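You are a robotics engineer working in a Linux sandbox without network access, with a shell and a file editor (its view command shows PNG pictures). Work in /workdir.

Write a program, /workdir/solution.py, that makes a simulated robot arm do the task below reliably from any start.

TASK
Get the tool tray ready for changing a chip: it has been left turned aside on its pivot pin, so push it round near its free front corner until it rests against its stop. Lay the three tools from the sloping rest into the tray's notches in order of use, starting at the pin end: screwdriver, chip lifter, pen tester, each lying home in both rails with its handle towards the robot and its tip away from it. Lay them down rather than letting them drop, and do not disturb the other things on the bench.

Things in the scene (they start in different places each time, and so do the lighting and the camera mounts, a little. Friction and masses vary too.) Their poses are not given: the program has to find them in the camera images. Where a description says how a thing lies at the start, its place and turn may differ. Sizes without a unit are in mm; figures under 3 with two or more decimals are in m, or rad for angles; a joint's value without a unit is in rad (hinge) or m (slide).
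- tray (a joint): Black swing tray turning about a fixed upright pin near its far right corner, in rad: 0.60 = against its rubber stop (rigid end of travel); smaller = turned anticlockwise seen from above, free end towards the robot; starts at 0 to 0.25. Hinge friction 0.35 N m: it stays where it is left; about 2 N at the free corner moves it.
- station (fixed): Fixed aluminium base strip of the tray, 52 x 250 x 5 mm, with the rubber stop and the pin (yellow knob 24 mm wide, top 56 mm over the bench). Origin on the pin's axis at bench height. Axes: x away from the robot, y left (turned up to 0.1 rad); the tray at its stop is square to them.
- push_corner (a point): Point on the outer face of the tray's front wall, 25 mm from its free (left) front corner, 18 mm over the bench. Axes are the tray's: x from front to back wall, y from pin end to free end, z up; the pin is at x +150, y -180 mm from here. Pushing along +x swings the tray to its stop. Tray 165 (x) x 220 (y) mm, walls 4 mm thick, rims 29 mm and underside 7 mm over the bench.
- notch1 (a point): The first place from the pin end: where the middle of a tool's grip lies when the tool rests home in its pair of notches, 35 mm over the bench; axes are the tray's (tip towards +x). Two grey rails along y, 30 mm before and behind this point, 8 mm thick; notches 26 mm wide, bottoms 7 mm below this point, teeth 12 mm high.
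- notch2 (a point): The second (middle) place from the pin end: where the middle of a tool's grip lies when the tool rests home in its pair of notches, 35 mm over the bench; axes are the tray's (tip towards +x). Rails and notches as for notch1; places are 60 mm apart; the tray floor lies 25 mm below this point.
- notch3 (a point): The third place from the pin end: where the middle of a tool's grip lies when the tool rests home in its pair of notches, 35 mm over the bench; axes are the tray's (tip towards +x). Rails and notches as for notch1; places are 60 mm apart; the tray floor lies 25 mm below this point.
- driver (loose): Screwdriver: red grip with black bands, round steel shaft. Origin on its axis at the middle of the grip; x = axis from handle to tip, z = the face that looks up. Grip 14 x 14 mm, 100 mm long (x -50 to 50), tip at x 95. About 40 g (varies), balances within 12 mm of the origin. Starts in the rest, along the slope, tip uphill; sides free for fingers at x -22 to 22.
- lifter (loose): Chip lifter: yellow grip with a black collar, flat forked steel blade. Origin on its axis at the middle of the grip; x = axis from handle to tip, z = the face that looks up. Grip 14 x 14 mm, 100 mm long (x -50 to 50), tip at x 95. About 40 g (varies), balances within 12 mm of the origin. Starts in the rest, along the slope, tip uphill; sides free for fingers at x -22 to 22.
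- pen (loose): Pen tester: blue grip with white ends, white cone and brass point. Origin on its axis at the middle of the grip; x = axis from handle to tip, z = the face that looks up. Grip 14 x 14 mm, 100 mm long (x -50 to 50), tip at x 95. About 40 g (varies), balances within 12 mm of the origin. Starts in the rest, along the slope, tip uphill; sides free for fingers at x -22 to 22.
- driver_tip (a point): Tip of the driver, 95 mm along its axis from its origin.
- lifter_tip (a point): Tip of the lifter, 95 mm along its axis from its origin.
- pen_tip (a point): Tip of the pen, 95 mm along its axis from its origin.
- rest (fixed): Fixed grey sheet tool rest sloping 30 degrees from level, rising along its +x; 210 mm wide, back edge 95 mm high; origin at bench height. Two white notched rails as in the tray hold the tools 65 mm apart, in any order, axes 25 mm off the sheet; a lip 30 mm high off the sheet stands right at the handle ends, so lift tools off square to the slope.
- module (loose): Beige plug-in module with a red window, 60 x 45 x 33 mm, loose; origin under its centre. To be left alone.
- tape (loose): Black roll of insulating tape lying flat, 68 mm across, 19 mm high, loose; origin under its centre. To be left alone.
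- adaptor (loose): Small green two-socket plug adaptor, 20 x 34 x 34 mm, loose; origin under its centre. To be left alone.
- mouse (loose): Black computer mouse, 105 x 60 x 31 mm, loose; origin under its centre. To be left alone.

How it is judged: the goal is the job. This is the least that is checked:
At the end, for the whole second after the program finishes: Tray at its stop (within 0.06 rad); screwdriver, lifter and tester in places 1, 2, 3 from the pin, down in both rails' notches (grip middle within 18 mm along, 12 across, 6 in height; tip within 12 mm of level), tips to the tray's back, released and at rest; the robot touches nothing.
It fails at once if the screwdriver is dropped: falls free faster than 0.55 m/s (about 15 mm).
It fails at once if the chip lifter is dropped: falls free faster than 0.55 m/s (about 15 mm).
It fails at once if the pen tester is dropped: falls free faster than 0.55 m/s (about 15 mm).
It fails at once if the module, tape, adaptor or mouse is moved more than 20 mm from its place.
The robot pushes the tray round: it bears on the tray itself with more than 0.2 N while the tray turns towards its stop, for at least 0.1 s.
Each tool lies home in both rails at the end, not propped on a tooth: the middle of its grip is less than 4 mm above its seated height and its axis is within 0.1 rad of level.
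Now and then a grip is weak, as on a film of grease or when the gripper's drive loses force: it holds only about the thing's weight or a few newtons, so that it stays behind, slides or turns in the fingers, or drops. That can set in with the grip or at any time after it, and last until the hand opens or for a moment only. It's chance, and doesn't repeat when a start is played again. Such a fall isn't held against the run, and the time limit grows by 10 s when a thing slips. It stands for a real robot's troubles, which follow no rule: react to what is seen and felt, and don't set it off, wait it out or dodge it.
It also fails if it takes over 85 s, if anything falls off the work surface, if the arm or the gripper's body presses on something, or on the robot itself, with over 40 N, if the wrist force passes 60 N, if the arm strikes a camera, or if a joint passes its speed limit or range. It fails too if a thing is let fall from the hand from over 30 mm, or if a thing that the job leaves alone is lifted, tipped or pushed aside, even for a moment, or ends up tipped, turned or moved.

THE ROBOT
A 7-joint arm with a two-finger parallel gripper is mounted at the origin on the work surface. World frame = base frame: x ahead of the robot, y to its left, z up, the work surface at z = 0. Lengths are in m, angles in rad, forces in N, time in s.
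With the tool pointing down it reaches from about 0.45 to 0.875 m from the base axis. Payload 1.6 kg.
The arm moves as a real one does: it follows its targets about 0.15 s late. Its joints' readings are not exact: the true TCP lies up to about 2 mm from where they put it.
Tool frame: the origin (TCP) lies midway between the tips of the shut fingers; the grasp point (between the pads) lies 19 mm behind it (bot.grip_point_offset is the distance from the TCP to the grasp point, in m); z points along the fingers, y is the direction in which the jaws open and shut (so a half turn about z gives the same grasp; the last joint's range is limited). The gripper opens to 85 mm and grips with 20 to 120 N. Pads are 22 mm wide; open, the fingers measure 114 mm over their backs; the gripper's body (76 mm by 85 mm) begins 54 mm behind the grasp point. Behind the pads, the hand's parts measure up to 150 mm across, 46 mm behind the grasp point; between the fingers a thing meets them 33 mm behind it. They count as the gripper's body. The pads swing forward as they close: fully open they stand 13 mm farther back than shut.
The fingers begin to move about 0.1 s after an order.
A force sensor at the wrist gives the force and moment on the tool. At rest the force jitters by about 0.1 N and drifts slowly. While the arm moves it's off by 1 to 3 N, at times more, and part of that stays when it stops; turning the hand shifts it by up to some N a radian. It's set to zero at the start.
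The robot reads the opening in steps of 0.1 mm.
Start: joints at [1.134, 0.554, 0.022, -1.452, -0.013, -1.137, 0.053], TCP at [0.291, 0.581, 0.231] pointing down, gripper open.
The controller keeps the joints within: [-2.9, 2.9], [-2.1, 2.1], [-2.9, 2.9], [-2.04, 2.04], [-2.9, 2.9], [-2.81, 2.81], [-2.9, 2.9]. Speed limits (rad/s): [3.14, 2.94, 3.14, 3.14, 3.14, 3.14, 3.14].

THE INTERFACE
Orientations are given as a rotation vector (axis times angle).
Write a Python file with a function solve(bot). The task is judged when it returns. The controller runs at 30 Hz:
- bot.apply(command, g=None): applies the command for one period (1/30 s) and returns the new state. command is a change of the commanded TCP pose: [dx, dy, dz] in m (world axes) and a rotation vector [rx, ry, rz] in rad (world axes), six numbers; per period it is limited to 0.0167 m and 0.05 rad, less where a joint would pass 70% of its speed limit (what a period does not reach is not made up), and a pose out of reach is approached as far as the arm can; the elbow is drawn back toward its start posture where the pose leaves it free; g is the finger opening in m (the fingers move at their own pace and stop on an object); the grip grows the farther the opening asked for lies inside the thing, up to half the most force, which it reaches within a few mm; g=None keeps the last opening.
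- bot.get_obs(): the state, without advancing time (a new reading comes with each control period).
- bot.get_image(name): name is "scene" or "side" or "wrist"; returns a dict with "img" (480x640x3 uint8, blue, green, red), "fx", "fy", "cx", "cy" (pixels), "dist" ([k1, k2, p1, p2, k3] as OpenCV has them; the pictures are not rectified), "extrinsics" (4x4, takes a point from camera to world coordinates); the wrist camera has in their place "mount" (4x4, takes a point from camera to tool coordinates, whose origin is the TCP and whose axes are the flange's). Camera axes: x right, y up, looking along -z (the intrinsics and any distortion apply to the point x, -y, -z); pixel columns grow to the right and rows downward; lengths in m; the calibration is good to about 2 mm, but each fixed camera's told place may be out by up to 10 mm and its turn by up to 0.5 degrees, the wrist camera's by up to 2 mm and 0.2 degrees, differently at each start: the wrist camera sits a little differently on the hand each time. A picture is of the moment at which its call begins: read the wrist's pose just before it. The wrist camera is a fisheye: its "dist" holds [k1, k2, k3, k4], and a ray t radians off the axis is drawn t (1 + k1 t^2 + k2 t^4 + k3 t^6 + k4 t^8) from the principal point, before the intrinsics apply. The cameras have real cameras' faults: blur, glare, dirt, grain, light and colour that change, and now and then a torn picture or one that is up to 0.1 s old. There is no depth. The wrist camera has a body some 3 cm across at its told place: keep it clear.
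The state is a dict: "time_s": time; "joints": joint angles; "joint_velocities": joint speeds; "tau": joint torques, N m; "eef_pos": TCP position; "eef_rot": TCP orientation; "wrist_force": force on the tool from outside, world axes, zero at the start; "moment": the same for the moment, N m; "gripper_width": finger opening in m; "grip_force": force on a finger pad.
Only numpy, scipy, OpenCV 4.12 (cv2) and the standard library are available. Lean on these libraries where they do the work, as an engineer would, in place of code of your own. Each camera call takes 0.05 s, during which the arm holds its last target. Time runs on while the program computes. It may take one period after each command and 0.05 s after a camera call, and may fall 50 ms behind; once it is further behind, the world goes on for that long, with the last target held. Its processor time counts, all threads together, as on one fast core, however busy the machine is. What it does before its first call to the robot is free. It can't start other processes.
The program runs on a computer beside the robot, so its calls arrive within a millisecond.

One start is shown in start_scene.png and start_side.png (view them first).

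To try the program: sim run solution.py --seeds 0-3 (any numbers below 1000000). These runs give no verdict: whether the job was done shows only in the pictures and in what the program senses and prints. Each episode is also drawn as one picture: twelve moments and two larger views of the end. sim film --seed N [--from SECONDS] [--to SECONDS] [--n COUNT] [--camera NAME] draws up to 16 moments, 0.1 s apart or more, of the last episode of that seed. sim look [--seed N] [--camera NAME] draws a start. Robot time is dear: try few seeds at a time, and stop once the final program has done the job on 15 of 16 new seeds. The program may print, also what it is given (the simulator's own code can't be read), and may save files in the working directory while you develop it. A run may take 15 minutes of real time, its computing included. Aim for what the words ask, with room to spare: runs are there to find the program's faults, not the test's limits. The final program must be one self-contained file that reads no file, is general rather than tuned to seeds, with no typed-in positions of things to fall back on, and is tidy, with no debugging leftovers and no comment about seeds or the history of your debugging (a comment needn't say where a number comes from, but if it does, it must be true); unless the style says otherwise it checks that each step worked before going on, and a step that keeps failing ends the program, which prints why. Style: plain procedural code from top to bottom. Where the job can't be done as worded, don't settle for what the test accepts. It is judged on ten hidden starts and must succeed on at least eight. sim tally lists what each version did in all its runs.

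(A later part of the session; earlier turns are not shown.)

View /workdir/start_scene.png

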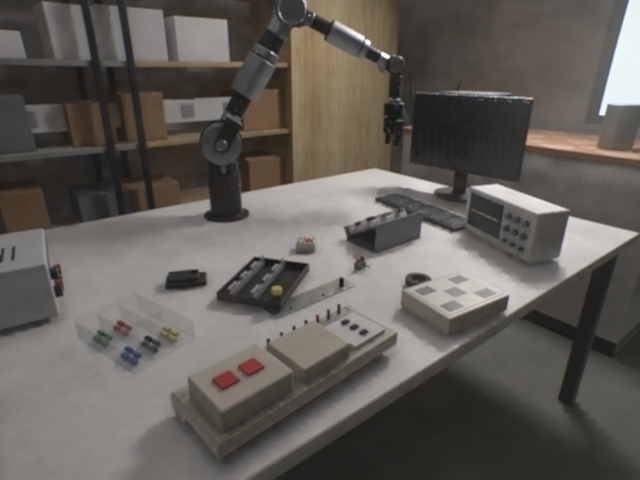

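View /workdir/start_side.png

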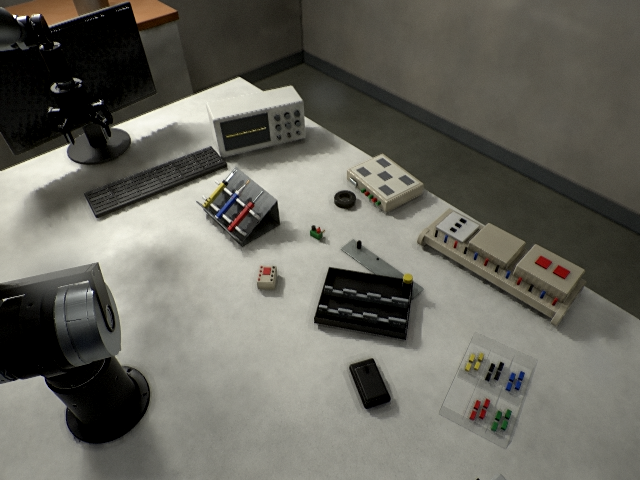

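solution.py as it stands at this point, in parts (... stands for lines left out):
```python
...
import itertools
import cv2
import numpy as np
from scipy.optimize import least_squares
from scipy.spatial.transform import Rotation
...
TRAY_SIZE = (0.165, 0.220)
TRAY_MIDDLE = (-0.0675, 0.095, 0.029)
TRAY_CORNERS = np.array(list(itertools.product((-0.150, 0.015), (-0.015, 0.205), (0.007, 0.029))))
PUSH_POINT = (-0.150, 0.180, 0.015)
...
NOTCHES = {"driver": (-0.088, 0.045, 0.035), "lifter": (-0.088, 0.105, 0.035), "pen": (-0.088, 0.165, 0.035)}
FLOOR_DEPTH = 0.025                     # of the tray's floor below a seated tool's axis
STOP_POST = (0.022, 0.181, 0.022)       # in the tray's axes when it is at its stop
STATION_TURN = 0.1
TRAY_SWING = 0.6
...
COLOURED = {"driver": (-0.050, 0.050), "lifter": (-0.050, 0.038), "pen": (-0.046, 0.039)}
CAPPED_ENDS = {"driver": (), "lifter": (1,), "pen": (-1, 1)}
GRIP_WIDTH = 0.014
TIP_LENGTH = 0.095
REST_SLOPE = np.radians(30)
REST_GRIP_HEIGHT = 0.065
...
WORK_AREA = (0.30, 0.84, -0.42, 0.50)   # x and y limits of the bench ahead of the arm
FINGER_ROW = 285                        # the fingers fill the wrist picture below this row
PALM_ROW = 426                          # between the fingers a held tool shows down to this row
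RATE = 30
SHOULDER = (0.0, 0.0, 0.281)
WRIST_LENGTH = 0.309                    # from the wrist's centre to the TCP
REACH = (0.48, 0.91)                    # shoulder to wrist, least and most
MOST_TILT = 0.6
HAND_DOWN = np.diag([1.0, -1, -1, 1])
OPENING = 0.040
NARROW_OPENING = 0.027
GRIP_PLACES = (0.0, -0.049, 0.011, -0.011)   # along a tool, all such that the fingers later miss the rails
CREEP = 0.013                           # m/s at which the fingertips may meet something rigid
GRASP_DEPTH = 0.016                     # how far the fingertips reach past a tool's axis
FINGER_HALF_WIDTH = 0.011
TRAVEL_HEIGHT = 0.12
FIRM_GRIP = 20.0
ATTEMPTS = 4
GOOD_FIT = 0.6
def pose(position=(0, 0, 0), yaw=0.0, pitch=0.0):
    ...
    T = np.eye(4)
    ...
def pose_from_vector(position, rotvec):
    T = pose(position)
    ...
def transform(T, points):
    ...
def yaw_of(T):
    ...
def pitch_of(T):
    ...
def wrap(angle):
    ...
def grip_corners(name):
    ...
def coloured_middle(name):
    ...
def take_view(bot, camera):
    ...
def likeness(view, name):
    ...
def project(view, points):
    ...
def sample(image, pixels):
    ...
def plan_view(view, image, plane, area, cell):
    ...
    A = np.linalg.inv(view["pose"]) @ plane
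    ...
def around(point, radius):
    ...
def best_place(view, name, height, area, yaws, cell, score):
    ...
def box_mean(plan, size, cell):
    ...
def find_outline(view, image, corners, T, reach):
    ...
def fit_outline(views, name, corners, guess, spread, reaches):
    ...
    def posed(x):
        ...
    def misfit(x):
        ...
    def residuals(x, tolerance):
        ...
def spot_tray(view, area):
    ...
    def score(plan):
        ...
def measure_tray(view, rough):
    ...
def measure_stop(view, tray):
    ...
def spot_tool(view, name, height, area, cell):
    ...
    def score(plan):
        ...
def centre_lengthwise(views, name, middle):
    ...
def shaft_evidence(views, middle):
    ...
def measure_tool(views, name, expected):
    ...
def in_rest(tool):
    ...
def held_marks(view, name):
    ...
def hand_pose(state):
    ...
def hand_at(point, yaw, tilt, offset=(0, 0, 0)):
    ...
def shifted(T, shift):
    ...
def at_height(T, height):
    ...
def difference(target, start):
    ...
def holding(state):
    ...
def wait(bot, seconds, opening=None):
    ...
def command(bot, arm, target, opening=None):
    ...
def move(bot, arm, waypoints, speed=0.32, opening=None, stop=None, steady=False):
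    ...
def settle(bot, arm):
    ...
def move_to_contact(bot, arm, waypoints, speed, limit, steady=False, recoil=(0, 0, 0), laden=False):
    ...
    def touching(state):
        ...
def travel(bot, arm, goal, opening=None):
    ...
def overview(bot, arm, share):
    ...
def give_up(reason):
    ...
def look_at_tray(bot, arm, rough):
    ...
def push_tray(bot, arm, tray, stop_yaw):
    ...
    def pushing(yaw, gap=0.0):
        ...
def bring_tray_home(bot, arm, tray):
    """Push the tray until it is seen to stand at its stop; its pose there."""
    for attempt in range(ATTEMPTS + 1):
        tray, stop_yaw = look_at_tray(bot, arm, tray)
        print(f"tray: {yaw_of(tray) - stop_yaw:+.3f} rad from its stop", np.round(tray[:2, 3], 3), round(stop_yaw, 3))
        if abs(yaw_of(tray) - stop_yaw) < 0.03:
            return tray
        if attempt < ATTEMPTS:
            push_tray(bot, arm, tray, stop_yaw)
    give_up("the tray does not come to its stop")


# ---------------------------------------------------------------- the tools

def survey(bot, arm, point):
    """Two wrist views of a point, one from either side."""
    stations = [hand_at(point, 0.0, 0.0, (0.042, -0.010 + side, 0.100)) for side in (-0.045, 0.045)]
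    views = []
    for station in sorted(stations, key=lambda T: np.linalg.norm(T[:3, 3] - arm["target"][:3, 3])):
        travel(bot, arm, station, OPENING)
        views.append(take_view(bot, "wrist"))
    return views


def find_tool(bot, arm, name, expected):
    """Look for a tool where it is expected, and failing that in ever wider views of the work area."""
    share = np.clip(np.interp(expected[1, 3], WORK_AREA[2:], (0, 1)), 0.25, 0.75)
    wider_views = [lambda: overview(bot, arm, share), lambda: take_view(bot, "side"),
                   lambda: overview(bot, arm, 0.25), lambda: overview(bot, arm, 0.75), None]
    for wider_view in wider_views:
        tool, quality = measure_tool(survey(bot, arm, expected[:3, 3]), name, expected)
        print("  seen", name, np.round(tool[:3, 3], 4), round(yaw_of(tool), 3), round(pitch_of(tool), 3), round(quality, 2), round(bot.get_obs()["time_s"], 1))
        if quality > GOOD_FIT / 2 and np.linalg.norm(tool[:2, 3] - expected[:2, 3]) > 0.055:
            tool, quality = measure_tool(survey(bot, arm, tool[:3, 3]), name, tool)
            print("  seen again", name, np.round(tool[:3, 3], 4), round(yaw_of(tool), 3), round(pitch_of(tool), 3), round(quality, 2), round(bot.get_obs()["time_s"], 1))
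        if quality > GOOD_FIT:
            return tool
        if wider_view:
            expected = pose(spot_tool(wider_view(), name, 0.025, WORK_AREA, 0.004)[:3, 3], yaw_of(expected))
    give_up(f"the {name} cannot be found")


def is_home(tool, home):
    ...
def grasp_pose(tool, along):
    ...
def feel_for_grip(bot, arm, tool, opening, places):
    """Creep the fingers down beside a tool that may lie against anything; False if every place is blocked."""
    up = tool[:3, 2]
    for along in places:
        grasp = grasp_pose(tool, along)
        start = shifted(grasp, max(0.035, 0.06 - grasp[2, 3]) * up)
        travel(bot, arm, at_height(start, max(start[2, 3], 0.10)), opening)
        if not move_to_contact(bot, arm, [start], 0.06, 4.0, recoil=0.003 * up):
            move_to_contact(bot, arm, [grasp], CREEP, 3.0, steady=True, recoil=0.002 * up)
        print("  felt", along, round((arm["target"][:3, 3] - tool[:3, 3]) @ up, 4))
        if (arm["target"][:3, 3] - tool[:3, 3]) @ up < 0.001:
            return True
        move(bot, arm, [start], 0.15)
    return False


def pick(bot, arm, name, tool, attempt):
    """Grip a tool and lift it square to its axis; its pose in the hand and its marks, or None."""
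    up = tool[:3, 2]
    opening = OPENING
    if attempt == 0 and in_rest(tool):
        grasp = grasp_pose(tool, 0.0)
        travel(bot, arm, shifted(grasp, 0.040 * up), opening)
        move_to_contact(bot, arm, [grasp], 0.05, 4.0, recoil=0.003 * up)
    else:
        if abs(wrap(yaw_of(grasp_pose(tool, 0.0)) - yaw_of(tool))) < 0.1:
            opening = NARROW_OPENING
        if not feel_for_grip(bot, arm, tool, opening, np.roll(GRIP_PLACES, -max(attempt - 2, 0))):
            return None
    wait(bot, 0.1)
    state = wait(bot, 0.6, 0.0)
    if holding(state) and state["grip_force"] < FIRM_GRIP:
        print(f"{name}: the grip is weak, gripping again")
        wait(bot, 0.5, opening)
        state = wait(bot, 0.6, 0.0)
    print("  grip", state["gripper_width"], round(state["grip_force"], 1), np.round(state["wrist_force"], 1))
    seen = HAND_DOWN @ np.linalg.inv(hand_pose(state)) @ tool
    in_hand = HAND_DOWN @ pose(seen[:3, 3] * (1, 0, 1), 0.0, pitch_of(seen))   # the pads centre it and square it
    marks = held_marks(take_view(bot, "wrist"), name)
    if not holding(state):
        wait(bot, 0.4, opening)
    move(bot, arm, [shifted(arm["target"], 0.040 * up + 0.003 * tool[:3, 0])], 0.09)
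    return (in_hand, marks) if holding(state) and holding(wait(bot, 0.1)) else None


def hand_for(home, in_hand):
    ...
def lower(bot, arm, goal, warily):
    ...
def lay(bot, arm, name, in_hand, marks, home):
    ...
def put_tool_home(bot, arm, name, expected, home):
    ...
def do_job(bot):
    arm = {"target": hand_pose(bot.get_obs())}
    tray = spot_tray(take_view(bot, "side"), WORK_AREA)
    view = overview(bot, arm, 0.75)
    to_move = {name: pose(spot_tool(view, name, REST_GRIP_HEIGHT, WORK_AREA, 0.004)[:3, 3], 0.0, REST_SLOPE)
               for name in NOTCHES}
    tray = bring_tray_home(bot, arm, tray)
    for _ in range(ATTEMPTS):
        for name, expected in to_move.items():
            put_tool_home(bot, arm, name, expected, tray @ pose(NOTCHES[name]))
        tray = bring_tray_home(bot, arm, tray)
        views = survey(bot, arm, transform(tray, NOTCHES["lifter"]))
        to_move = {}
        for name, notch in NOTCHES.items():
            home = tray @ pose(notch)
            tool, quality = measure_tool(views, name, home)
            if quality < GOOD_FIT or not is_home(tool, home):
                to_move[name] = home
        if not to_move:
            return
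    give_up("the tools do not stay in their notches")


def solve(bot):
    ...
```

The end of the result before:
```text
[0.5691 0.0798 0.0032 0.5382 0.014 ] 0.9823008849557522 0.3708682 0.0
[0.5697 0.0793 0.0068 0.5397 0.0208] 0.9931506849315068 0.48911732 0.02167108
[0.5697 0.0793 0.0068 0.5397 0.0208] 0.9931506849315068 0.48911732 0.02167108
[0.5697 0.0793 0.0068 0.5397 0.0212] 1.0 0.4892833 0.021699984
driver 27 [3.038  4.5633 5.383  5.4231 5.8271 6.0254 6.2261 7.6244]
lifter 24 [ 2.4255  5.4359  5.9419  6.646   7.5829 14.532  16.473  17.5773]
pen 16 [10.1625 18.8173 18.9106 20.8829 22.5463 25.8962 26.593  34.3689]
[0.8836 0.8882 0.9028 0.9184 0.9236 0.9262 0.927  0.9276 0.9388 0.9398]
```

```bash
cd /workdir; python3 - <<'E'
s=open('solution.py').read()
s=s.replace('''def survey(bot, arm, point):
    """Two wrist views of a point, one from either side."""
    stations = [hand_at(point, 0.0, 0.0, (0.042, -0.010 + side, 0.100)) for side in (-0.045, 0.045)]
''','''def survey(bot, arm, expected):
    """Two wrist views, one from either side, that take in both ends of a tool at the expected pose."""
    ahead = 0.054 - 0.025 * expected[2, 0]
    stations = [hand_at(expected[:3, 3], 0.0, 0.0, (ahead, -0.010 + side, 0.100)) for side in (-0.045, 0.045)]
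''')
s=s.replace("survey(bot, arm, expected[:3, 3])","survey(bot, arm, expected)").replace("survey(bot, arm, tool[:3, 3])","survey(bot, arm, tool)").replace('survey(bot, arm, transform(tray, NOTCHES["lifter"]))','survey(bot, arm, tray @ pose(NOTCHES["lifter"]))')
s=s.replace("np.linalg.norm(tool[:2, 3] - expected[:2, 3]) > 0.055","np.any(np.abs(tool[:2, 3] - expected[:2, 3]) > (0.02, 0.06))")
open('solution.py','w').write(s)
E
cat > injC.txt <<'E'

_lay = lay; SEEN=set()
def lay(bot, arm, name, in_hand, marks, home):
    if name in SEEN or name=='pen': return _lay(bot, arm, name, in_hand, marks, home)
    SEEN.add(name)
    y = yaw_of(home)
    if name=='driver': _lay(bot, arm, name, in_hand, marks, pose((*transform(home,(-0.03,0.245,0))[:2],0.019), 2.5)); return False
    return _lay(bot, arm, name, in_hand, marks, pose((*transform(home,(0,0.02,0))[:2],0.047), -1.1)) and False
E
cat > injD.txt <<'E'

_gp = grasp_pose; _lay = lay; SEEN=set()
def grasp_pose(tool, along):
    return hand_at(tool[:3,3], yaw_of(tool), pitch_of(tool), (0,0,-GRASP_DEPTH))
def lay(bot, arm, name, in_hand, marks, home):
    rel = pitch_of(HAND_DOWN @ in_hand)
    if name not in SEEN: in_hand = in_hand @ pose(pitch=dict(driver=0.9, lifter=-0.45, pen=0.35)[name])
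    print('  true rel', rel, 'hand tilt', pitch_of(hand_for(home,in_hand)))
    SEEN.add(name)
    return _lay(bot, arm, name, in_hand, marks, home)
E
cat solution.py wrap.txt injC.txt > devC.py; (sed 's/^MOST_TILT = 0.6/MOST_TILT = 0.75/' solution.py; cat wrap.txt injD.txt) > devD.py; sim run devC.py --seeds 9; sim run devD.py --seeds 10
```

```text
seed 9: stopped at 85.00 s: out of time (85.0 s, 0.15 s of it while the program computed)
  peaks (forces smoothed over 0.04 s; joint_speed as a share of its limit): {'wrist_N': 31.26, 'joint_speed': 0.35}
  printed:
    tray: +0.407 rad from its stop [ 0.666 -0.185] 0.068
    tray: -0.005 rad from its stop [ 0.666 -0.185] 0.058
      seen driver [0.5233 0.2715 0.0663] -0.088 0.524 0.98 13.6
      error [-0.0297  0.4184  0.0313] 0.524 -0.141
      grip 0.012862 60.5 [-6.9 -1.3 12.9]
      marks [207.  49.] [207.  49.]
      touched -0.0019
    driver: it fell from the fingers
      seen driver [0.5352 0.0979 0.0081] 2.505 -0.006 1.0 31.4
      error [-0.027   0.2444 -0.0269] -0.006 2.452
      felt 0.0 -0.0072
      grip 0.012317000000000002 60.7 [-0.7  0.4 -0.4]
      marks [178.  42.] [178.  42.]
      touched 0.0003
      seen driver [ 0.579  -0.1451  0.0351] 0.053 0.002 0.99 53.4
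      error [ 0.0037 -0.0006  0.0001] 0.002 -0.0
      error [ 0.0037 -0.0006  0.0001] 0.002 -0.0
    driver: home
      seen lifter [0.5323 0.339  0.0686] -0.085 0.524 1.0 56.4
      error [-0.0171  0.4253  0.0336] 0.524 -0.138
      grip 0.012753 60.2 [-6.6 -0.3  8.4]
      marks [256.   45.5] [257.  44.]
      touched -0.0009
    lifter: it fell from the fingers
      seen lifter [ 0.5657 -0.0659  0.0288] -1.172 0.242 1.0 69.7
      error [-0.0053  0.0192 -0.0062] 0.242 -1.226
      felt 0.0 0.0066
      felt -0.049 0.0133
      felt 0.011 0.0027
    log d/r24792_162.pkl
seed 9 drawn, picture: /workdir/pics/film_18_9.png
1 run
seed 10: ran (66.92 s, 0.4 s of it while the program computed)
  peaks (forces smoothed over 0.04 s; joint_speed as a share of its limit): {'wrist_N': 21.13, 'joint_speed': 0.43}
  printed:
    tray: +0.456 rad from its stop [ 0.738 -0.267] -0.057
    tray: -0.006 rad from its stop [ 0.737 -0.267] -0.063
      seen driver [0.5491 0.3108 0.0643] 0.068 0.524 0.99 14.5
      error [-0.1401  0.5187  0.0293] 0.524 0.137
      grip 0.012862 59.9 [-8.6 -0.5 13.2]
      true rel -0.001355437109913154 hand tilt -0.7500000000000001
      marks [187.  46.] [186.  43.]
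      touched 0.0433
    driver: it hangs tip down, turning the hand to suit
      touched 0.0046
    driver: it touches early, easing the grip so that it settles on both rails
      pressed 0.001 19.466208815574646
      seen driver [ 0.6528 -0.2145  0.0328] -0.067 -0.001 0.98 30.6
      error [-0.0002  0.0018 -0.0022] -0.001 0.003
      error [-0.0002  0.0018 -0.0022] -0.001 0.003
    driver: home
      seen lifter [0.5564 0.2504 0.0667] 0.07 0.524 0.99 33.6
      error [-0.1287  0.399   0.0317] 0.524 0.139
      grip 0.012862 60.5 [-7.6 -2.4 15.4]
      true rel 0.0226136058720217 hand tilt 0.4250000000000001
      marks [236.  46.] [236.  46.]
      touched 0.0166
    lifter: it touches early, easing the grip so that it settles on both rails
      pressed -0.002 16.01764440536499
      seen lifter [ 0.6585 -0.1548  0.0334] -0.065 -0.003 0.97 47.0
      error [ 0.0014  0.0018 -0.0016] -0.003 0.005
      error [ 0.0014  0.0018 -0.0016] -0.003 0.005
    lifter: home
      seen pen [0.5607 0.1857 0.0668] 0.07 0.524 0.99 49.6
      error [-0.1198  0.2747  0.0318] 0.524 0.139
      grip 0.012862 60.4 [-8.2 -0.7 14.6]
      true rel 0.11094165711158396 hand tilt -0.46249999999999997
      marks [238.  47.] [238.  45.]
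      touched 0.0103
    pen: it touches early, easing the grip so that it settles on both rails
      pressed -0.002 15.97256451845169
      seen pen [ 0.6583 -0.0948  0.0334] -0.071 0.005 0.97 62.6
      error [-0.0029  0.0016 -0.0016] 0.005 -0.001
      error [-0.0029  0.0016 -0.0016] 0.005 -0.001
    pen: home
    tray: -0.006 rad from its stop [ 0.737 -0.267] -0.064
      error [-0.0001  0.0018 -0.0018] 0.002 0.003
      error [ 0.0014  0.0018 -0.0016] -0.002 0.003
      error [-0.0031  0.0015 -0.0028] -0.014 0.0
    done: the tray is at its stop and all three tools lie home
    log d/r24836_530.pkl
seed 10 drawn, picture: /workdir/pics/film_19_10.png
1 run
```

```bash
cd /workdir; python3 - <<'E'
import re
s=open('solution.py').read()
s=re.sub(r'\n *print\("  .*','',s)
s=s.replace(''', np.round(tray[:2, 3], 3), round(stop_yaw, 3))''',')')
s=s.replace("GRIP_PLACES = (0.0, -0.049, 0.011, -0.011)   # along a tool, all such that the fingers later miss the rails","GRIP_PLACES = (0.0, -0.049, 0.049, 0.011, -0.011)   # along a tool; at each the fingers later miss the rails")
s=s.replace('''        if not feel_for_grip(bot, arm, tool, opening, np.roll(GRIP_PLACES, -max(attempt - 2, 0))):
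''','''        places = np.multiply(GRIP_PLACES, -1 if pitch_of(tool) > 0.1 else 1)   # the higher end before the lower
        if not feel_for_grip(bot, arm, tool, opening, np.roll(places, -max(attempt - 2, 0))):
''')
s=s.replace("@ up < 0.001","@ up < 0.002")
open('solution.py','w').write(s)
E
cat solution.py
```

```text
"""Swing the tool tray to its stop and lay screwdriver, chip lifter and pen tester in its notches.

The side camera says roughly where things are; the wrist camera measures them by fitting their
outlines. Poses are 4x4 matrices; lengths are in m, angles in rad, forces in N.
"""
import itertools

import cv2
import numpy as np
from scipy.optimize import least_squares
from scipy.spatial.transform import Rotation

# The tray, in its own axes with the origin on the pin at bench height.
TRAY_SIZE = (0.165, 0.220)
TRAY_MIDDLE = (-0.0675, 0.095, 0.029)
TRAY_CORNERS = np.array(list(itertools.product((-0.150, 0.015), (-0.015, 0.205), (0.007, 0.029))))
PUSH_POINT = (-0.150, 0.180, 0.015)
# Where the middle of each grip goes: a little behind midway between the rails, so that its end clears the front wall.
NOTCHES = {"driver": (-0.088, 0.045, 0.035), "lifter": (-0.088, 0.105, 0.035), "pen": (-0.088, 0.165, 0.035)}
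FLOOR_DEPTH = 0.025                     # of the tray's floor below a seated tool's axis
STOP_POST = (0.022, 0.181, 0.022)       # in the tray's axes when it is at its stop
STATION_TURN = 0.1
TRAY_SWING = 0.6

# The tools: from where to where along its axis each grip is coloured.
COLOURED = {"driver": (-0.050, 0.050), "lifter": (-0.050, 0.038), "pen": (-0.046, 0.039)}
CAPPED_ENDS = {"driver": (), "lifter": (1,), "pen": (-1, 1)}
GRIP_WIDTH = 0.014
TIP_LENGTH = 0.095
REST_SLOPE = np.radians(30)
REST_GRIP_HEIGHT = 0.065

# The robot.
WORK_AREA = (0.30, 0.84, -0.42, 0.50)   # x and y limits of the bench ahead of the arm
FINGER_ROW = 285                        # the fingers fill the wrist picture below this row
PALM_ROW = 426                          # between the fingers a held tool shows down to this row
RATE = 30
SHOULDER = (0.0, 0.0, 0.281)
WRIST_LENGTH = 0.309                    # from the wrist's centre to the TCP
REACH = (0.48, 0.91)                    # shoulder to wrist, least and most
MOST_TILT = 0.6
HAND_DOWN = np.diag([1.0, -1, -1, 1])
OPENING = 0.040
NARROW_OPENING = 0.027
GRIP_PLACES = (0.0, -0.049, 0.049, 0.011, -0.011)   # along a tool; at each the fingers later miss the rails
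CREEP = 0.013                           # m/s at which the fingertips may meet something rigid
GRASP_DEPTH = 0.016                     # how far the fingertips reach past a tool's axis
FINGER_HALF_WIDTH = 0.011
TRAVEL_HEIGHT = 0.12
FIRM_GRIP = 20.0
ATTEMPTS = 4
GOOD_FIT = 0.6


# ---------------------------------------------------------------- geometry

def pose(position=(0, 0, 0), yaw=0.0, pitch=0.0):
    """A pose whose x axis heads along yaw and rises by pitch."""
    T = np.eye(4)
    T[:3, :3] = Rotation.from_euler("ZY", [yaw, -pitch]).as_matrix()
    T[:3, 3] = position
    return T


def pose_from_vector(position, rotvec):
    T = pose(position)
    T[:3, :3] = Rotation.from_rotvec(rotvec).as_matrix()
    return T


def transform(T, points):
    return np.asarray(points) @ T[:3, :3].T + T[:3, 3]


def yaw_of(T):
    return np.arctan2(T[1, 0], T[0, 0])


def pitch_of(T):
    return np.arcsin(np.clip(T[2, 0], -1, 1))


def wrap(angle):
    return (angle + np.pi) % (2 * np.pi) - np.pi


def grip_corners(name):
    """Corners of the coloured part of a grip, a bar with blunt edges, about its own middle.

    Where a collar or cap hides an end face, the colour ends at the top edge: the bar is undercut there.
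    """
    half_length = np.ptp(COLOURED[name]) / 2
    outer, inner = GRIP_WIDTH / 2, GRIP_WIDTH / 2 - 0.0015
    section = [(a * y, b * z) for y, z in ((outer, inner), (inner, outer)) for a in (-1, 1) for b in (-1, 1)]
    return np.array([(end * (half_length - 0.7 * (outer - z) * (end in CAPPED_ENDS[name])), y, z)
                     for end in (-1, 1) for y, z in section])


def coloured_middle(name):
    return pose((np.mean(COLOURED[name]), 0, 0))


# ---------------------------------------------------------------- pictures

def take_view(bot, camera):
    """A white-balanced picture with its calibration; the camera's pose has OpenCV's axes."""
    hand = hand_pose(bot.get_obs())
    shot = bot.get_image(camera)
    on_wrist = camera == "wrist"
    image = cv2.GaussianBlur(shot["img"].astype(np.float32), (0, 0), 0.7)
    pixels = image[::8, ::8].reshape(-1, 3)
    brightness = pixels.sum(axis=1)
    white = np.median(pixels[brightness >= np.percentile(brightness, 65)], axis=0)
    return {"image": image / np.maximum(white, 1),
            "pose": (hand @ shot["mount"] if on_wrist else shot["extrinsics"]) @ np.diag([1.0, -1, -1, 1]),
            "K": np.array([[shot["fx"], 0, shot["cx"]], [0, shot["fy"], shot["cy"]], [0, 0, 1]]),
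            "dist": np.array(shot["dist"], float),
            "lens": cv2.fisheye if on_wrist else cv2,
            "rows": FINGER_ROW if on_wrist else image.shape[0],
            "hand": hand}


def likeness(view, name):
    """Per pixel, how much the picture has the colour of the named tool, or is black like the tray."""
    blue, green, red = cv2.split(view["image"][:view["rows"]])
    brightest = cv2.max(cv2.max(blue, green), red)
    if name == "black":
        return 1 - np.sqrt(np.minimum(brightest, 1))
    if name == "driver":
        tint = red - cv2.max(green, blue) - 0.5 * np.maximum(green - blue, 0)
    elif name == "lifter":
        tint = cv2.min(red, green) - blue
    else:
        tint = blue - red
    return cv2.morphologyEx(np.maximum(tint, 0) / (brightest + 0.25), cv2.MORPH_CLOSE, np.ones((5, 5)))


def project(view, points):
    local = transform(np.linalg.inv(view["pose"]), points).reshape(-1, 1, 3)
    return view["lens"].projectPoints(local, np.zeros(3), np.zeros(3), view["K"], view["dist"])[0].reshape(-1, 2)


def sample(image, pixels):
    """The image at the given pixel positions; NaN outside it."""
    return cv2.remap(image, pixels.astype(np.float32), None, cv2.INTER_LINEAR, borderValue=(np.nan,) * 3)


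def plan_view(view, image, plane, area, cell):
    """The image as it would lie on a plane's xy area: columns along x, rows along y."""
    x0, x1, y0, y1 = area
    A = np.linalg.inv(view["pose"]) @ plane
    to_camera = np.column_stack([A[:3, 0] * cell, A[:3, 1] * cell, transform(A, (x0, y0, 0))])
    size = (round((x1 - x0) / cell) + 1, round((y1 - y0) / cell) + 1)
    maps = view["lens"].initUndistortRectifyMap(view["K"], view["dist"], np.linalg.inv(to_camera),
                                                np.eye(3), size, cv2.CV_32FC1)
    return sample(image, np.dstack(maps))


def around(point, radius):
    return point[0] - radius, point[0] + radius, point[1] - radius, point[1] + radius


def best_place(view, name, height, area, yaws, cell, score):
    """The level pose, among the yaws, at which score(plan view along that yaw) peaks within the area."""
    image = likeness(view, name)
    middle = (np.mean(area[:2]), np.mean(area[2:]), height)
    radius = np.hypot(area[1] - area[0], area[3] - area[2]) / 2
    y, x = (np.indices((round(2 * radius / cell) + 1,) * 2) * cell - radius).astype(np.float32)
    best = (-np.inf, None)
    for yaw in yaws:
        plane = pose(middle, yaw)
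        response = score(np.nan_to_num(plan_view(view, image, plane, around((0, 0), radius), cell)))
        inside = ((np.abs(x * np.cos(yaw) - y * np.sin(yaw)) < middle[0] - area[0])
                  & (np.abs(x * np.sin(yaw) + y * np.cos(yaw)) < middle[1] - area[2]))
        _, peak, _, (column, row) = cv2.minMaxLoc(response, inside.astype(np.uint8))
        if peak > best[0]:
            best = (peak, plane @ pose((x[row, column], y[row, column], 0)))
    return best[1]


def box_mean(plan, size, cell):
    return cv2.blur(plan, tuple(2 * int(side / cell / 2) + 1 for side in size))


def find_outline(view, image, corners, T, reach):
    """Points on a convex body's outline, the image edges near them, their normals, and the share found."""
    local = transform(np.linalg.inv(view["pose"]) @ T, corners)
    hull = cv2.convexHull((local[:, :2] / local[:, 2:]).astype(np.float32), returnPoints=False).ravel()
    corner_pixels = project(view, transform(T, corners))
    points, ahead = [], []
    for a, b in zip(hull, np.roll(hull, -1)):
        count = int(np.clip(np.linalg.norm(corner_pixels[b] - corner_pixels[a]) / 4, 0, 30))
        for share in (np.arange(count) + 0.5) / max(count, 1):
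            points.append(corners[a] + share * (corners[b] - corners[a]))
            ahead.append(corners[a] + (share + 0.01) * (corners[b] - corners[a]))
    points = np.array(points)
    pixels = project(view, transform(T, points))
    along = project(view, transform(T, ahead)) - pixels
    normals = along[:, ::-1] * (1, -1) / np.linalg.norm(along, axis=1, keepdims=True)
    steps = np.arange(-reach - 1, reach + 1.1, 0.5)
    profiles = sample(image, pixels[:, None] + normals[:, None] * steps[None, :, None])
    visible = np.isfinite(profiles[:, len(steps) // 2])
    falls = np.nan_to_num(profiles[:, :-4] - profiles[:, 4:])
    steps = steps[2:-2]
    peak = np.argmax(falls * np.exp(-0.5 * (steps / reach) ** 2), axis=1)
    weights = np.maximum(falls, 0) ** 2 * (np.abs(steps - steps[peak, None]) <= 1.5)
    offsets = weights @ steps / (weights.sum(axis=1) + 1e-12)
    strength = falls[np.arange(len(peak)), peak]
    found = visible & (strength > max(0.025, 0.25 * np.percentile(strength, 80)))
    return points[found], (pixels + normals * offsets[:, None])[found], normals[found], visible.sum()


def fit_outline(views, name, corners, guess, spread, reaches):
    """Refine a pose until the body's outline lies on the pictures' edges.

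    spread is the expected error of the guess in its own axes (three shifts, three turns).
    Returns the pose and the share of the visible outline that agrees with it.
    """
    images = [likeness(view, name) for view in views]
    scale = np.insert(spread, 6, 1.0)

    def posed(x):
        return guess @ pose_from_vector(x[:3] * scale[:3], x[3:6] * scale[3:6])

    def misfit(x):
        T = posed(x)
        return np.concatenate([np.sum((project(view, transform(T, points * (1 + x[7] * scale[7], 1, 1))) - edges) * normals, axis=1) + x[6] * scale[6]
                               for view, (points, edges, normals, _) in zip(views, outlines)])

    def residuals(x, tolerance):
        error = misfit(x)
        return np.append(np.sign(error) * tolerance * np.sqrt(np.log1p((error / tolerance) ** 2)) / 2, x)

    x = np.zeros(8)
    for reach in reaches:
        outlines = [find_outline(view, image, corners, posed(x) @ np.diag([1 + x[7] * scale[7], 1, 1, 1]), reach) for view, image in zip(views, images)]
        if min(len(outline[0]) for outline in outlines) < 10:
            return guess, 0.0
        x = least_squares(residuals, x, args=(reach / 3,), max_nfev=6).x
    return posed(x), np.sum(np.abs(misfit(x)) < 1.5) / sum(outline[3] for outline in outlines)


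def spot_tray(view, area):
    """Rough pose of the tray: a rectangle of its size that is dark up to its edge and light beyond."""
    cell, margin = 0.004, 0.032

    def score(plan):
        sizes = [np.add(TRAY_SIZE, grown) for grown in (-margin, 0, margin)]
        inner, whole, outer = (box_mean(plan, size, cell) * size.prod() for size in sizes)
        return ((whole - inner) / (sizes[1].prod() - sizes[0].prod())
                - (outer - whole) / (sizes[2].prod() - sizes[1].prod()))

    yaws = np.arange(-STATION_TURN - 0.05, STATION_TURN + TRAY_SWING + 0.06, 0.05)
    return best_place(view, "black", TRAY_MIDDLE[2], area, yaws, cell, score) @ np.linalg.inv(pose(TRAY_MIDDLE))


def measure_tray(view, rough):
    guess = spot_tray(view, around(transform(rough, TRAY_MIDDLE), 0.19))
    return fit_outline([view], "black", TRAY_CORNERS, guess, (0.02, 0.02, 1e-4, 1e-4, 1e-4, 0.1, 1e-4), (14, 8, 4, 3))


def measure_stop(view, tray):
    """The tray's heading at its stop, from the black post on its arc about the pin; None if unseen."""
    yaws = np.arange(-STATION_TURN - 0.04, STATION_TURN + 0.04, 0.002)
    ring = np.array([(np.cos(a), np.sin(a), 0) for a in np.linspace(0, 2 * np.pi, 16, endpoint=False)])
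    image = likeness(view, "black")
    contrasts = []
    for yaw in yaws:
        post = transform(pose(tray[:3, 3], yaw), STOP_POST)
        inner, outer = (sample(image, project(view, post + radius * ring)[None]) for radius in (0.004, 0.010))
        contrasts.append(np.nan_to_num(inner.mean() - outer.mean()))
    contrasts = np.array(contrasts)
    if contrasts.max() < 0.06:
        return None
    return np.average(yaws, weights=np.maximum(contrasts - 0.7 * contrasts.max(), 0))


def spot_tool(view, name, height, area, cell):
    """Rough pose, either way round, of a bar of the grip's colour that stands out all along both sides."""
    third = np.ptp(COLOURED[name]) / 3
    along, across = round(third / cell), round(0.017 / cell)

    def score(plan):
        bar = box_mean(plan, (third, GRIP_WIDTH), cell)
        ridge = bar - np.maximum(np.roll(bar, across, axis=0), np.roll(bar, -across, axis=0))
        thirds = [np.roll(ridge, shift, axis=1) for shift in (-along, 0, along)]
        return np.min(thirds, axis=0) + 0.5 * np.mean(thirds, axis=0)

    return best_place(view, name, height, area, np.linspace(0, np.pi, 24, endpoint=False), cell, score)


def centre_lengthwise(views, name, middle):
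    """Slide a grip's pose along its axis until it covers as much of the colour as it can."""
    top = middle @ pose((0, 0, GRIP_WIDTH / 2))
    strips = [plan_view(view, likeness(view, name), top, (-0.08, 0.08, -0.005, 0.005), 0.001) for view in views]
    profile = np.nan_to_num(strips).max(axis=1).mean(axis=0)
    profile = np.minimum(profile, 0.7 * np.percentile(profile, 70))
    cover = np.convolve(profile, np.ones(2 * round(500 * np.ptp(COLOURED[name])) + 1), "same")
    return middle @ pose((np.flatnonzero(cover >= 0.99 * cover.max()).mean() * 0.001 - 0.08, 0, 0))


def shaft_evidence(views, middle):
    """How strongly the pictures show a thin straight thing carrying on from the +x end of a grip."""
    total = 0.0
    for view in views:
        strip = plan_view(view, view["image"][:view["rows"]], middle, (0.054, 0.090, -0.008, 0.008), 0.001)
        across = np.nan_to_num(strip[2:] - strip[:-2])
        total += sum(np.abs(part.mean(axis=1)).mean() for part in np.array_split(across, 3, axis=1))
    return total


def measure_tool(views, name, expected):
    """A tool's pose from two wrist views of the place where it is expected, and the quality of the fit."""
    height = expected[2, 3]
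    spots = [spot_tool(view, name, height, around(expected[:3, 3], 0.15), 0.003) for view in views]
    eyes = [view["pose"][:3, 3] for view in views]
    rays = [spot[:3, 3] - eye for spot, eye in zip(spots, eyes)]
    lengths = np.linalg.lstsq(np.column_stack([rays[0], -rays[1]]), eyes[1] - eyes[0], rcond=None)[0]
    centre = (eyes[0] + lengths[0] * rays[0] + eyes[1] + lengths[1] * rays[1]) / 2
    if not -0.03 < centre[2] < 0.14:
        return expected, 0.0
    yaw = np.angle(sum(np.exp(2j * (yaw_of(spot) - yaw_of(expected))) for spot in spots)) / 2 + yaw_of(expected)
< truncated lines 323-356 >
...------ motion

def hand_pose(state):
    return pose_from_vector(state["eef_pos"], state["eef_rot"])


def hand_at(point, yaw, tilt, offset=(0, 0, 0)):
    """The hand pose that has point at offset in the hand's axes, tilted as near to tilt as reach allows."""
    for allowed in sorted(np.linspace(-MOST_TILT, MOST_TILT, 121), key=lambda other: abs(other - tilt)):
        hand = pose(point, yaw, allowed) @ HAND_DOWN @ pose(-np.asarray(offset))
        if REACH[0] <= np.linalg.norm(transform(hand, (0, 0, -WRIST_LENGTH)) - SHOULDER) <= REACH[1]:
            return hand
    give_up(f"the place {np.round(point, 2)} is out of reach")


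def shifted(T, shift):
    return pose(shift) @ T


def at_height(T, height):
    return shifted(T, (0, 0, height - T[2, 3]))


def difference(target, start):
    return np.append(target[:3, 3] - start[:3, 3], Rotation.from_matrix(target[:3, :3] @ start[:3, :3].T).as_rotvec())


def holding(state):
    return 0.7 * GRIP_WIDTH < state["gripper_width"] < 1.6 * GRIP_WIDTH


def wait(bot, seconds, opening=None):
    for _ in range(round(seconds * RATE)):
        state = bot.apply(np.zeros(6), opening)
    return state


def command(bot, arm, target, opening=None):
    state = bot.apply(difference(target, arm["target"]), opening)
    arm["target"] = target
    return state


def move(bot, arm, waypoints, speed=0.32, opening=None, stop=None, steady=False):
    """Run through the waypoints, smoothly or at a steady speed; False if stop(state) ended it early."""
    poses = [arm["target"], *waypoints]
    legs = [difference(b, a) for a, b in zip(poses, poses[1:])]
    times = np.cumsum([0] + [max(np.linalg.norm(leg[:3]) / speed, np.linalg.norm(leg[3:]) / 0.7, 1e-6) for leg in legs])
    progress = np.linspace(0, 1, int((times[-1] + (0.04 if steady else 0.25)) * RATE) + 1)[1:]
    for t in times[-1] * (progress if steady else progress ** 2 * (3 - 2 * progress)):
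        index = min(np.searchsorted(times, t), len(legs)) - 1
        step = legs[index] * (t - times[index]) / (times[index + 1] - times[index])
        target = shifted(poses[index], step[:3])
        target[:3, :3] = Rotation.from_rotvec(step[3:]).as_matrix() @ target[:3, :3]
        state = command(bot, arm, target, opening)
        if stop and stop(state):
            return False
    return True


def settle(bot, arm):
    """Let the arm come to rest, and make up whatever it fell short of its target."""
    for _ in range(2):
        goal, reached = arm["target"], hand_pose(wait(bot, 0.33))
        error = difference(goal, reached)
        if np.linalg.norm(error[:3]) < 0.002 and np.linalg.norm(error[3:]) < 0.01:
            return
        arm["target"] = reached
        move(bot, arm, [goal])
    arm["target"] = hand_pose(wait(bot, 0.33))


def move_to_contact(bot, arm, waypoints, speed, limit, steady=False, recoil=(0, 0, 0), laden=False):
    """Move until the force changes by limit or, if laden, the tool is lost; True if so.

    The hand then stays where it has got to, shifted by recoil.
    """
    baseline = bot.get_obs()["wrist_force"]

    def touching(state):
        return np.linalg.norm(state["wrist_force"] - baseline) > limit or (laden and not holding(state))

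    if move(bot, arm, waypoints, speed, stop=touching, steady=steady):
        if not any(touching(bot.apply(np.zeros(6))) for _ in range(5)):
            return False
    command(bot, arm, shifted(hand_pose(bot.get_obs()), recoil))
    return True


def travel(bot, arm, goal, opening=None):
    """Go to a pose by way of a height that clears everything in the work area."""
    start = arm["target"]
    waypoints = [goal]
    if np.linalg.norm(goal[:2, 3] - start[:2, 3]) > 0.08:
        waypoints = [at_height(T, max(T[2, 3], TRAVEL_HEIGHT)) for T in (start, goal)] + waypoints
    move(bot, arm, waypoints, opening=opening)
    settle(bot, arm)


def overview(bot, arm, share):
    """A wrist view from high over the work area, that share of the way from its right edge to its left."""
    point = (np.mean(WORK_AREA[:2]), np.interp(share, (0, 1), WORK_AREA[2:]), 0.0)
    travel(bot, arm, hand_at(point, 0.0, 0.0, (0.050, -0.010, 0.32)), OPENING)
    return take_view(bot, "wrist")


def give_up(reason):
    raise RuntimeError(reason)


# ---------------------------------------------------------------- the tray

def look_at_tray(bot, arm, rough):
    """The tray's pose and its heading at the stop, measured from above."""
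    for height in (0.35, 0.38, 0.32):
        target = transform(pose(rough[:3, 3]), (-0.070, 0.085, 0.029))
        travel(bot, arm, hand_at(target, 0.0, 0.0, (0.040, -0.010, height - 0.142)), OPENING)
        view = take_view(bot, "wrist")
        tray, quality = measure_tray(view, rough)
        stop_yaw = measure_stop(view, tray)
        if quality > 0.55 and stop_yaw is not None:
            return tray, stop_yaw
        rough = spot_tray(overview(bot, arm, 0.3), WORK_AREA)
    give_up("the tray and its stop cannot be made out")


def push_tray(bot, arm, tray, stop_yaw):
    """Push the front wall round with the shut fingers until the stop is felt."""
    def pushing(yaw, gap=0.0):
        point = transform(pose(tray[:3, 3], yaw), np.subtract(PUSH_POINT, (FINGER_HALF_WIDTH + gap, 0, 0)))
        return hand_at(point, stop_yaw, 0.0)

    start = pushing(yaw_of(tray), gap=0.018)
    move(bot, arm, [at_height(start, 0.09), at_height(start, 0.055)], opening=0.0)
    settle(bot, arm)
    if not move_to_contact(bot, arm, [start], 0.08, 8.0):
        arc = [pushing(yaw) for yaw in np.linspace(max(yaw_of(tray), stop_yaw + 0.03), stop_yaw + 0.03, 12)]
        if not move_to_contact(bot, arm, arc, 0.09, 12.0):
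            move_to_contact(bot, arm, [pushing(stop_yaw - 0.04)], 0.010, 6.0, steady=True)
    clear = arm["target"] @ pose((-0.008, 0, 0))
    move(bot, arm, [clear, at_height(clear, 0.06)], 0.15)


def bring_tray_home(bot, arm, tray):
    """Push the tray until it is seen to stand at its stop; its pose there."""
    for attempt in range(ATTEMPTS + 1):
        tray, stop_yaw = look_at_tray(bot, arm, tray)
        print(f"tray: {yaw_of(tray) - stop_yaw:+.3f} rad from its stop")
        if abs(yaw_of(tray) - stop_yaw) < 0.03:
            return tray
        if attempt < ATTEMPTS:
            push_tray(bot, arm, tray, stop_yaw)
    give_up("the tray does not come to its stop")


# ---------------------------------------------------------------- the tools

def survey(bot, arm, expected):
    """Two wrist views, one from either side, that take in both ends of a tool at the expected pose."""
    ahead = 0.054 - 0.025 * expected[2, 0]
    stations = [hand_at(expected[:3, 3], 0.0, 0.0, (ahead, -0.010 + side, 0.100)) for side in (-0.045, 0.045)]
    views = []
    for station in sorted(stations, key=lambda T: np.linalg.norm(T[:3, 3] - arm["target"][:3, 3])):
        travel(bot, arm, station, OPENING)
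        views.append(take_view(bot, "wrist"))
    return views


def find_tool(bot, arm, name, expected):
    """Look for a tool where it is expected, and failing that in ever wider views of the work area."""
    share = np.clip(np.interp(expected[1, 3], WORK_AREA[2:], (0, 1)), 0.25, 0.75)
    wider_views = [lambda: overview(bot, arm, share), lambda: take_view(bot, "side"),
                   lambda: overview(bot, arm, 0.25), lambda: overview(bot, arm, 0.75), None]
    for wider_view in wider_views:
        tool, quality = measure_tool(survey(bot, arm, expected), name, expected)
        if quality > GOOD_FIT / 2 and np.any(np.abs(tool[:2, 3] - expected[:2, 3]) > (0.02, 0.06)):
            tool, quality = measure_tool(survey(bot, arm, tool), name, tool)
        if quality > GOOD_FIT:
            return tool
        if wider_view:
            expected = pose(spot_tool(wider_view(), name, 0.025, WORK_AREA, 0.004)[:3, 3], yaw_of(expected))
    give_up(f"the {name} cannot be found")


def is_home(tool, home):
    error = np.linalg.inv(home) @ tool
    return (-0.009 < error[0, 3] < 0.012 and abs(error[1, 3]) < 0.009 and abs(error[2, 3]) < 0.007
            and abs(pitch_of(error)) < 0.09 and abs(yaw_of(error)) < 0.25)


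def grasp_pose(tool, along):
    """The hand pose that grips a tool at along on its axis, sharing the tool's slope with the later laying."""
    point = transform(tool, (along, 0, 0))
    bearing = np.arctan2(point[1], point[0])
    yaw = np.clip(yaw_of(tool), max(bearing - 2.7, -2.9), min(bearing + 2.7, 2.9))   # the last joint's range
    return hand_at(point, yaw, pitch_of(tool) / 2, (0, 0, -GRASP_DEPTH))


def feel_for_grip(bot, arm, tool, opening, places):
    """Creep the fingers down beside a tool that may lie against anything; False if every place is blocked."""
    up = tool[:3, 2]
    for along in places:
        grasp = grasp_pose(tool, along)
        start = shifted(grasp, max(0.035, 0.06 - grasp[2, 3]) * up)
        travel(bot, arm, at_height(start, max(start[2, 3], 0.10)), opening)
        if not move_to_contact(bot, arm, [start], 0.06, 4.0, recoil=0.003 * up):
            move_to_contact(bot, arm, [grasp], CREEP, 3.0, steady=True, recoil=0.002 * up)
        if (arm["target"][:3, 3] - tool[:3, 3]) @ up < 0.002:
            return True
        move(bot, arm, [start], 0.15)
    return False


def pick(bot, arm, name, tool, attempt):
    """Grip a tool and lift it square to its axis; its pose in the hand and its marks, or None."""
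    up = tool[:3, 2]
    opening = OPENING
    if attempt == 0 and in_rest(tool):
        grasp = grasp_pose(tool, 0.0)
        travel(bot, arm, shifted(grasp, 0.040 * up), opening)
        move_to_contact(bot, arm, [grasp], 0.05, 4.0, recoil=0.003 * up)
    else:
        if abs(wrap(yaw_of(grasp_pose(tool, 0.0)) - yaw_of(tool))) < 0.1:
            opening = NARROW_OPENING
        places = np.multiply(GRIP_PLACES, -1 if pitch_of(tool) > 0.1 else 1)   # the higher end before the lower
        if not feel_for_grip(bot, arm, tool, opening, np.roll(places, -max(attempt - 2, 0))):
            return None
    wait(bot, 0.1)
    state = wait(bot, 0.6, 0.0)
    if holding(state) and state["grip_force"] < FIRM_GRIP:
        print(f"{name}: the grip is weak, gripping again")
        wait(bot, 0.5, opening)
        state = wait(bot, 0.6, 0.0)
    seen = HAND_DOWN @ np.linalg.inv(hand_pose(state)) @ tool
    in_hand = HAND_DOWN @ pose(seen[:3, 3] * (1, 0, 1), 0.0, pitch_of(seen))   # the pads centre it and square it
    marks = held_marks(take_view(bot, "wrist"), name)
    if not holding(state):
        wait(bot, 0.4, opening)
    move(bot, arm, [shifted(arm["target"], 0.040 * up + 0.003 * tool[:3, 0])], 0.09)
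    return (in_hand, marks) if holding(state) and holding(wait(bot, 0.1)) else None


def hand_for(home, in_hand):
    """The hand pose that puts the held tool home, as nearly level as the hand can tilt."""
    return hand_at(home[:3, 3], yaw_of(home), -pitch_of(HAND_DOWN @ in_hand), in_hand[:3, 3])


def lower(bot, arm, goal, warily):
    """Lower the held tool towards goal until it touches; how far above goal the hand then is."""
    near = shifted(goal, (0, 0, 0.022))
    if not move_to_contact(bot, arm, [near], 0.025 if warily else 0.09, 4.0, steady=warily, laden=True):
        move_to_contact(bot, arm, [shifted(goal, (0, 0, -0.005))], CREEP, 2.5, steady=True, laden=True)
    return arm["target"][2, 3] - goal[2, 3]


def lay(bot, arm, name, in_hand, marks, home):
    """Carry the held tool to its notches, lower it until it rests there, and let go; False if it fell."""
    goal = hand_for(home, in_hand)
    route = [at_height(T, TRAVEL_HEIGHT) for T in (arm["target"], goal)]
    if move(bot, arm, route, 0.25, stop=lambda state: not holding(state)):
        settle(bot, arm)
    if not holding(bot.get_obs()):
        return False
    now = held_marks(take_view(bot, "wrist"), name)
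    slipped = np.any(np.abs(now - marks) > (4, 6))
    if slipped:
        print(f"{name}: it has moved in the fingers")
    excess = lower(bot, arm, goal, slipped)
    if excess > 0.03 and holding(bot.get_obs()):
        print(f"{name}: it hangs tip down, turning the hand to suit")
        droop = np.arcsin(min((excess + FLOOR_DEPTH) / TIP_LENGTH, 0.95))
        goal = hand_for(home, in_hand @ pose(pitch=-droop))
        move(bot, arm, [shifted(arm["target"], (0, 0, 0.01)), shifted(goal, (0, 0, excess + 0.01))], 0.1)
        settle(bot, arm)
        excess = lower(bot, arm, goal, True)
    state = bot.get_obs()
    if excess > 0.004 and holding(state):
        print(f"{name}: it touches early, easing the grip so that it settles on both rails")
        if state["grip_force"] > 2 * FIRM_GRIP:
            wait(bot, 0.3, 0.3 * state["gripper_width"] + 0.7 * GRIP_WIDTH)
        move_to_contact(bot, arm, [shifted(goal, (0, 0, -0.002))], CREEP, 10.0, steady=True)
    wait(bot, 0.1)
    wait(bot, 0.45, OPENING)
    move(bot, arm, [shifted(arm["target"], (0, 0, 0.04))], 0.15)
    return True


def put_tool_home(bot, arm, name, expected, home):
    """Move a tool from wherever it lies until it is seen to lie home."""
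    tool = find_tool(bot, arm, name, expected)
    for attempt in range(ATTEMPTS + 2):
        if is_home(tool, home):
            break
        held = pick(bot, arm, name, tool, attempt)
        if held is None:
            print(f"{name}: it did not come up with the hand")
        elif lay(bot, arm, name, *held, home):
            tool = home
        else:
            print(f"{name}: it fell from the fingers")
            last_held = hand_pose(bot.get_obs()) @ held[0]
            tool = pose((*last_held[:2, 3], home[2, 3]), yaw_of(last_held))
        tool = find_tool(bot, arm, name, tool)
    if not is_home(tool, home):
        give_up(f"the {name} does not come to lie in its notches")
    print(f"{name}: home")


def do_job(bot):
    arm = {"target": hand_pose(bot.get_obs())}
    tray = spot_tray(take_view(bot, "side"), WORK_AREA)
    view = overview(bot, arm, 0.75)
    to_move = {name: pose(spot_tool(view, name, REST_GRIP_HEIGHT, WORK_AREA, 0.004)[:3, 3], 0.0, REST_SLOPE)
               for name in NOTCHES}
    tray = bring_tray_home(bot, arm, tray)
    for _ in range(ATTEMPTS):
        for name, expected in to_move.items():
            put_tool_home(bot, arm, name, expected, tray @ pose(NOTCHES[name]))
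        tray = bring_tray_home(bot, arm, tray)
        views = survey(bot, arm, tray @ pose(NOTCHES["lifter"]))
        to_move = {}
        for name, notch in NOTCHES.items():
            home = tray @ pose(notch)
            tool, quality = measure_tool(views, name, home)
            if quality < GOOD_FIT or not is_home(tool, home):
                to_move[name] = home
        if not to_move:
            return
    give_up("the tools do not stay in their notches")


def solve(bot):
    cv2.setNumThreads(1)
    try:
        do_job(bot)
        print("done: the tray is at its stop and all three tools lie home")
    except RuntimeError as reason:
        print("stopped:", reason)
```

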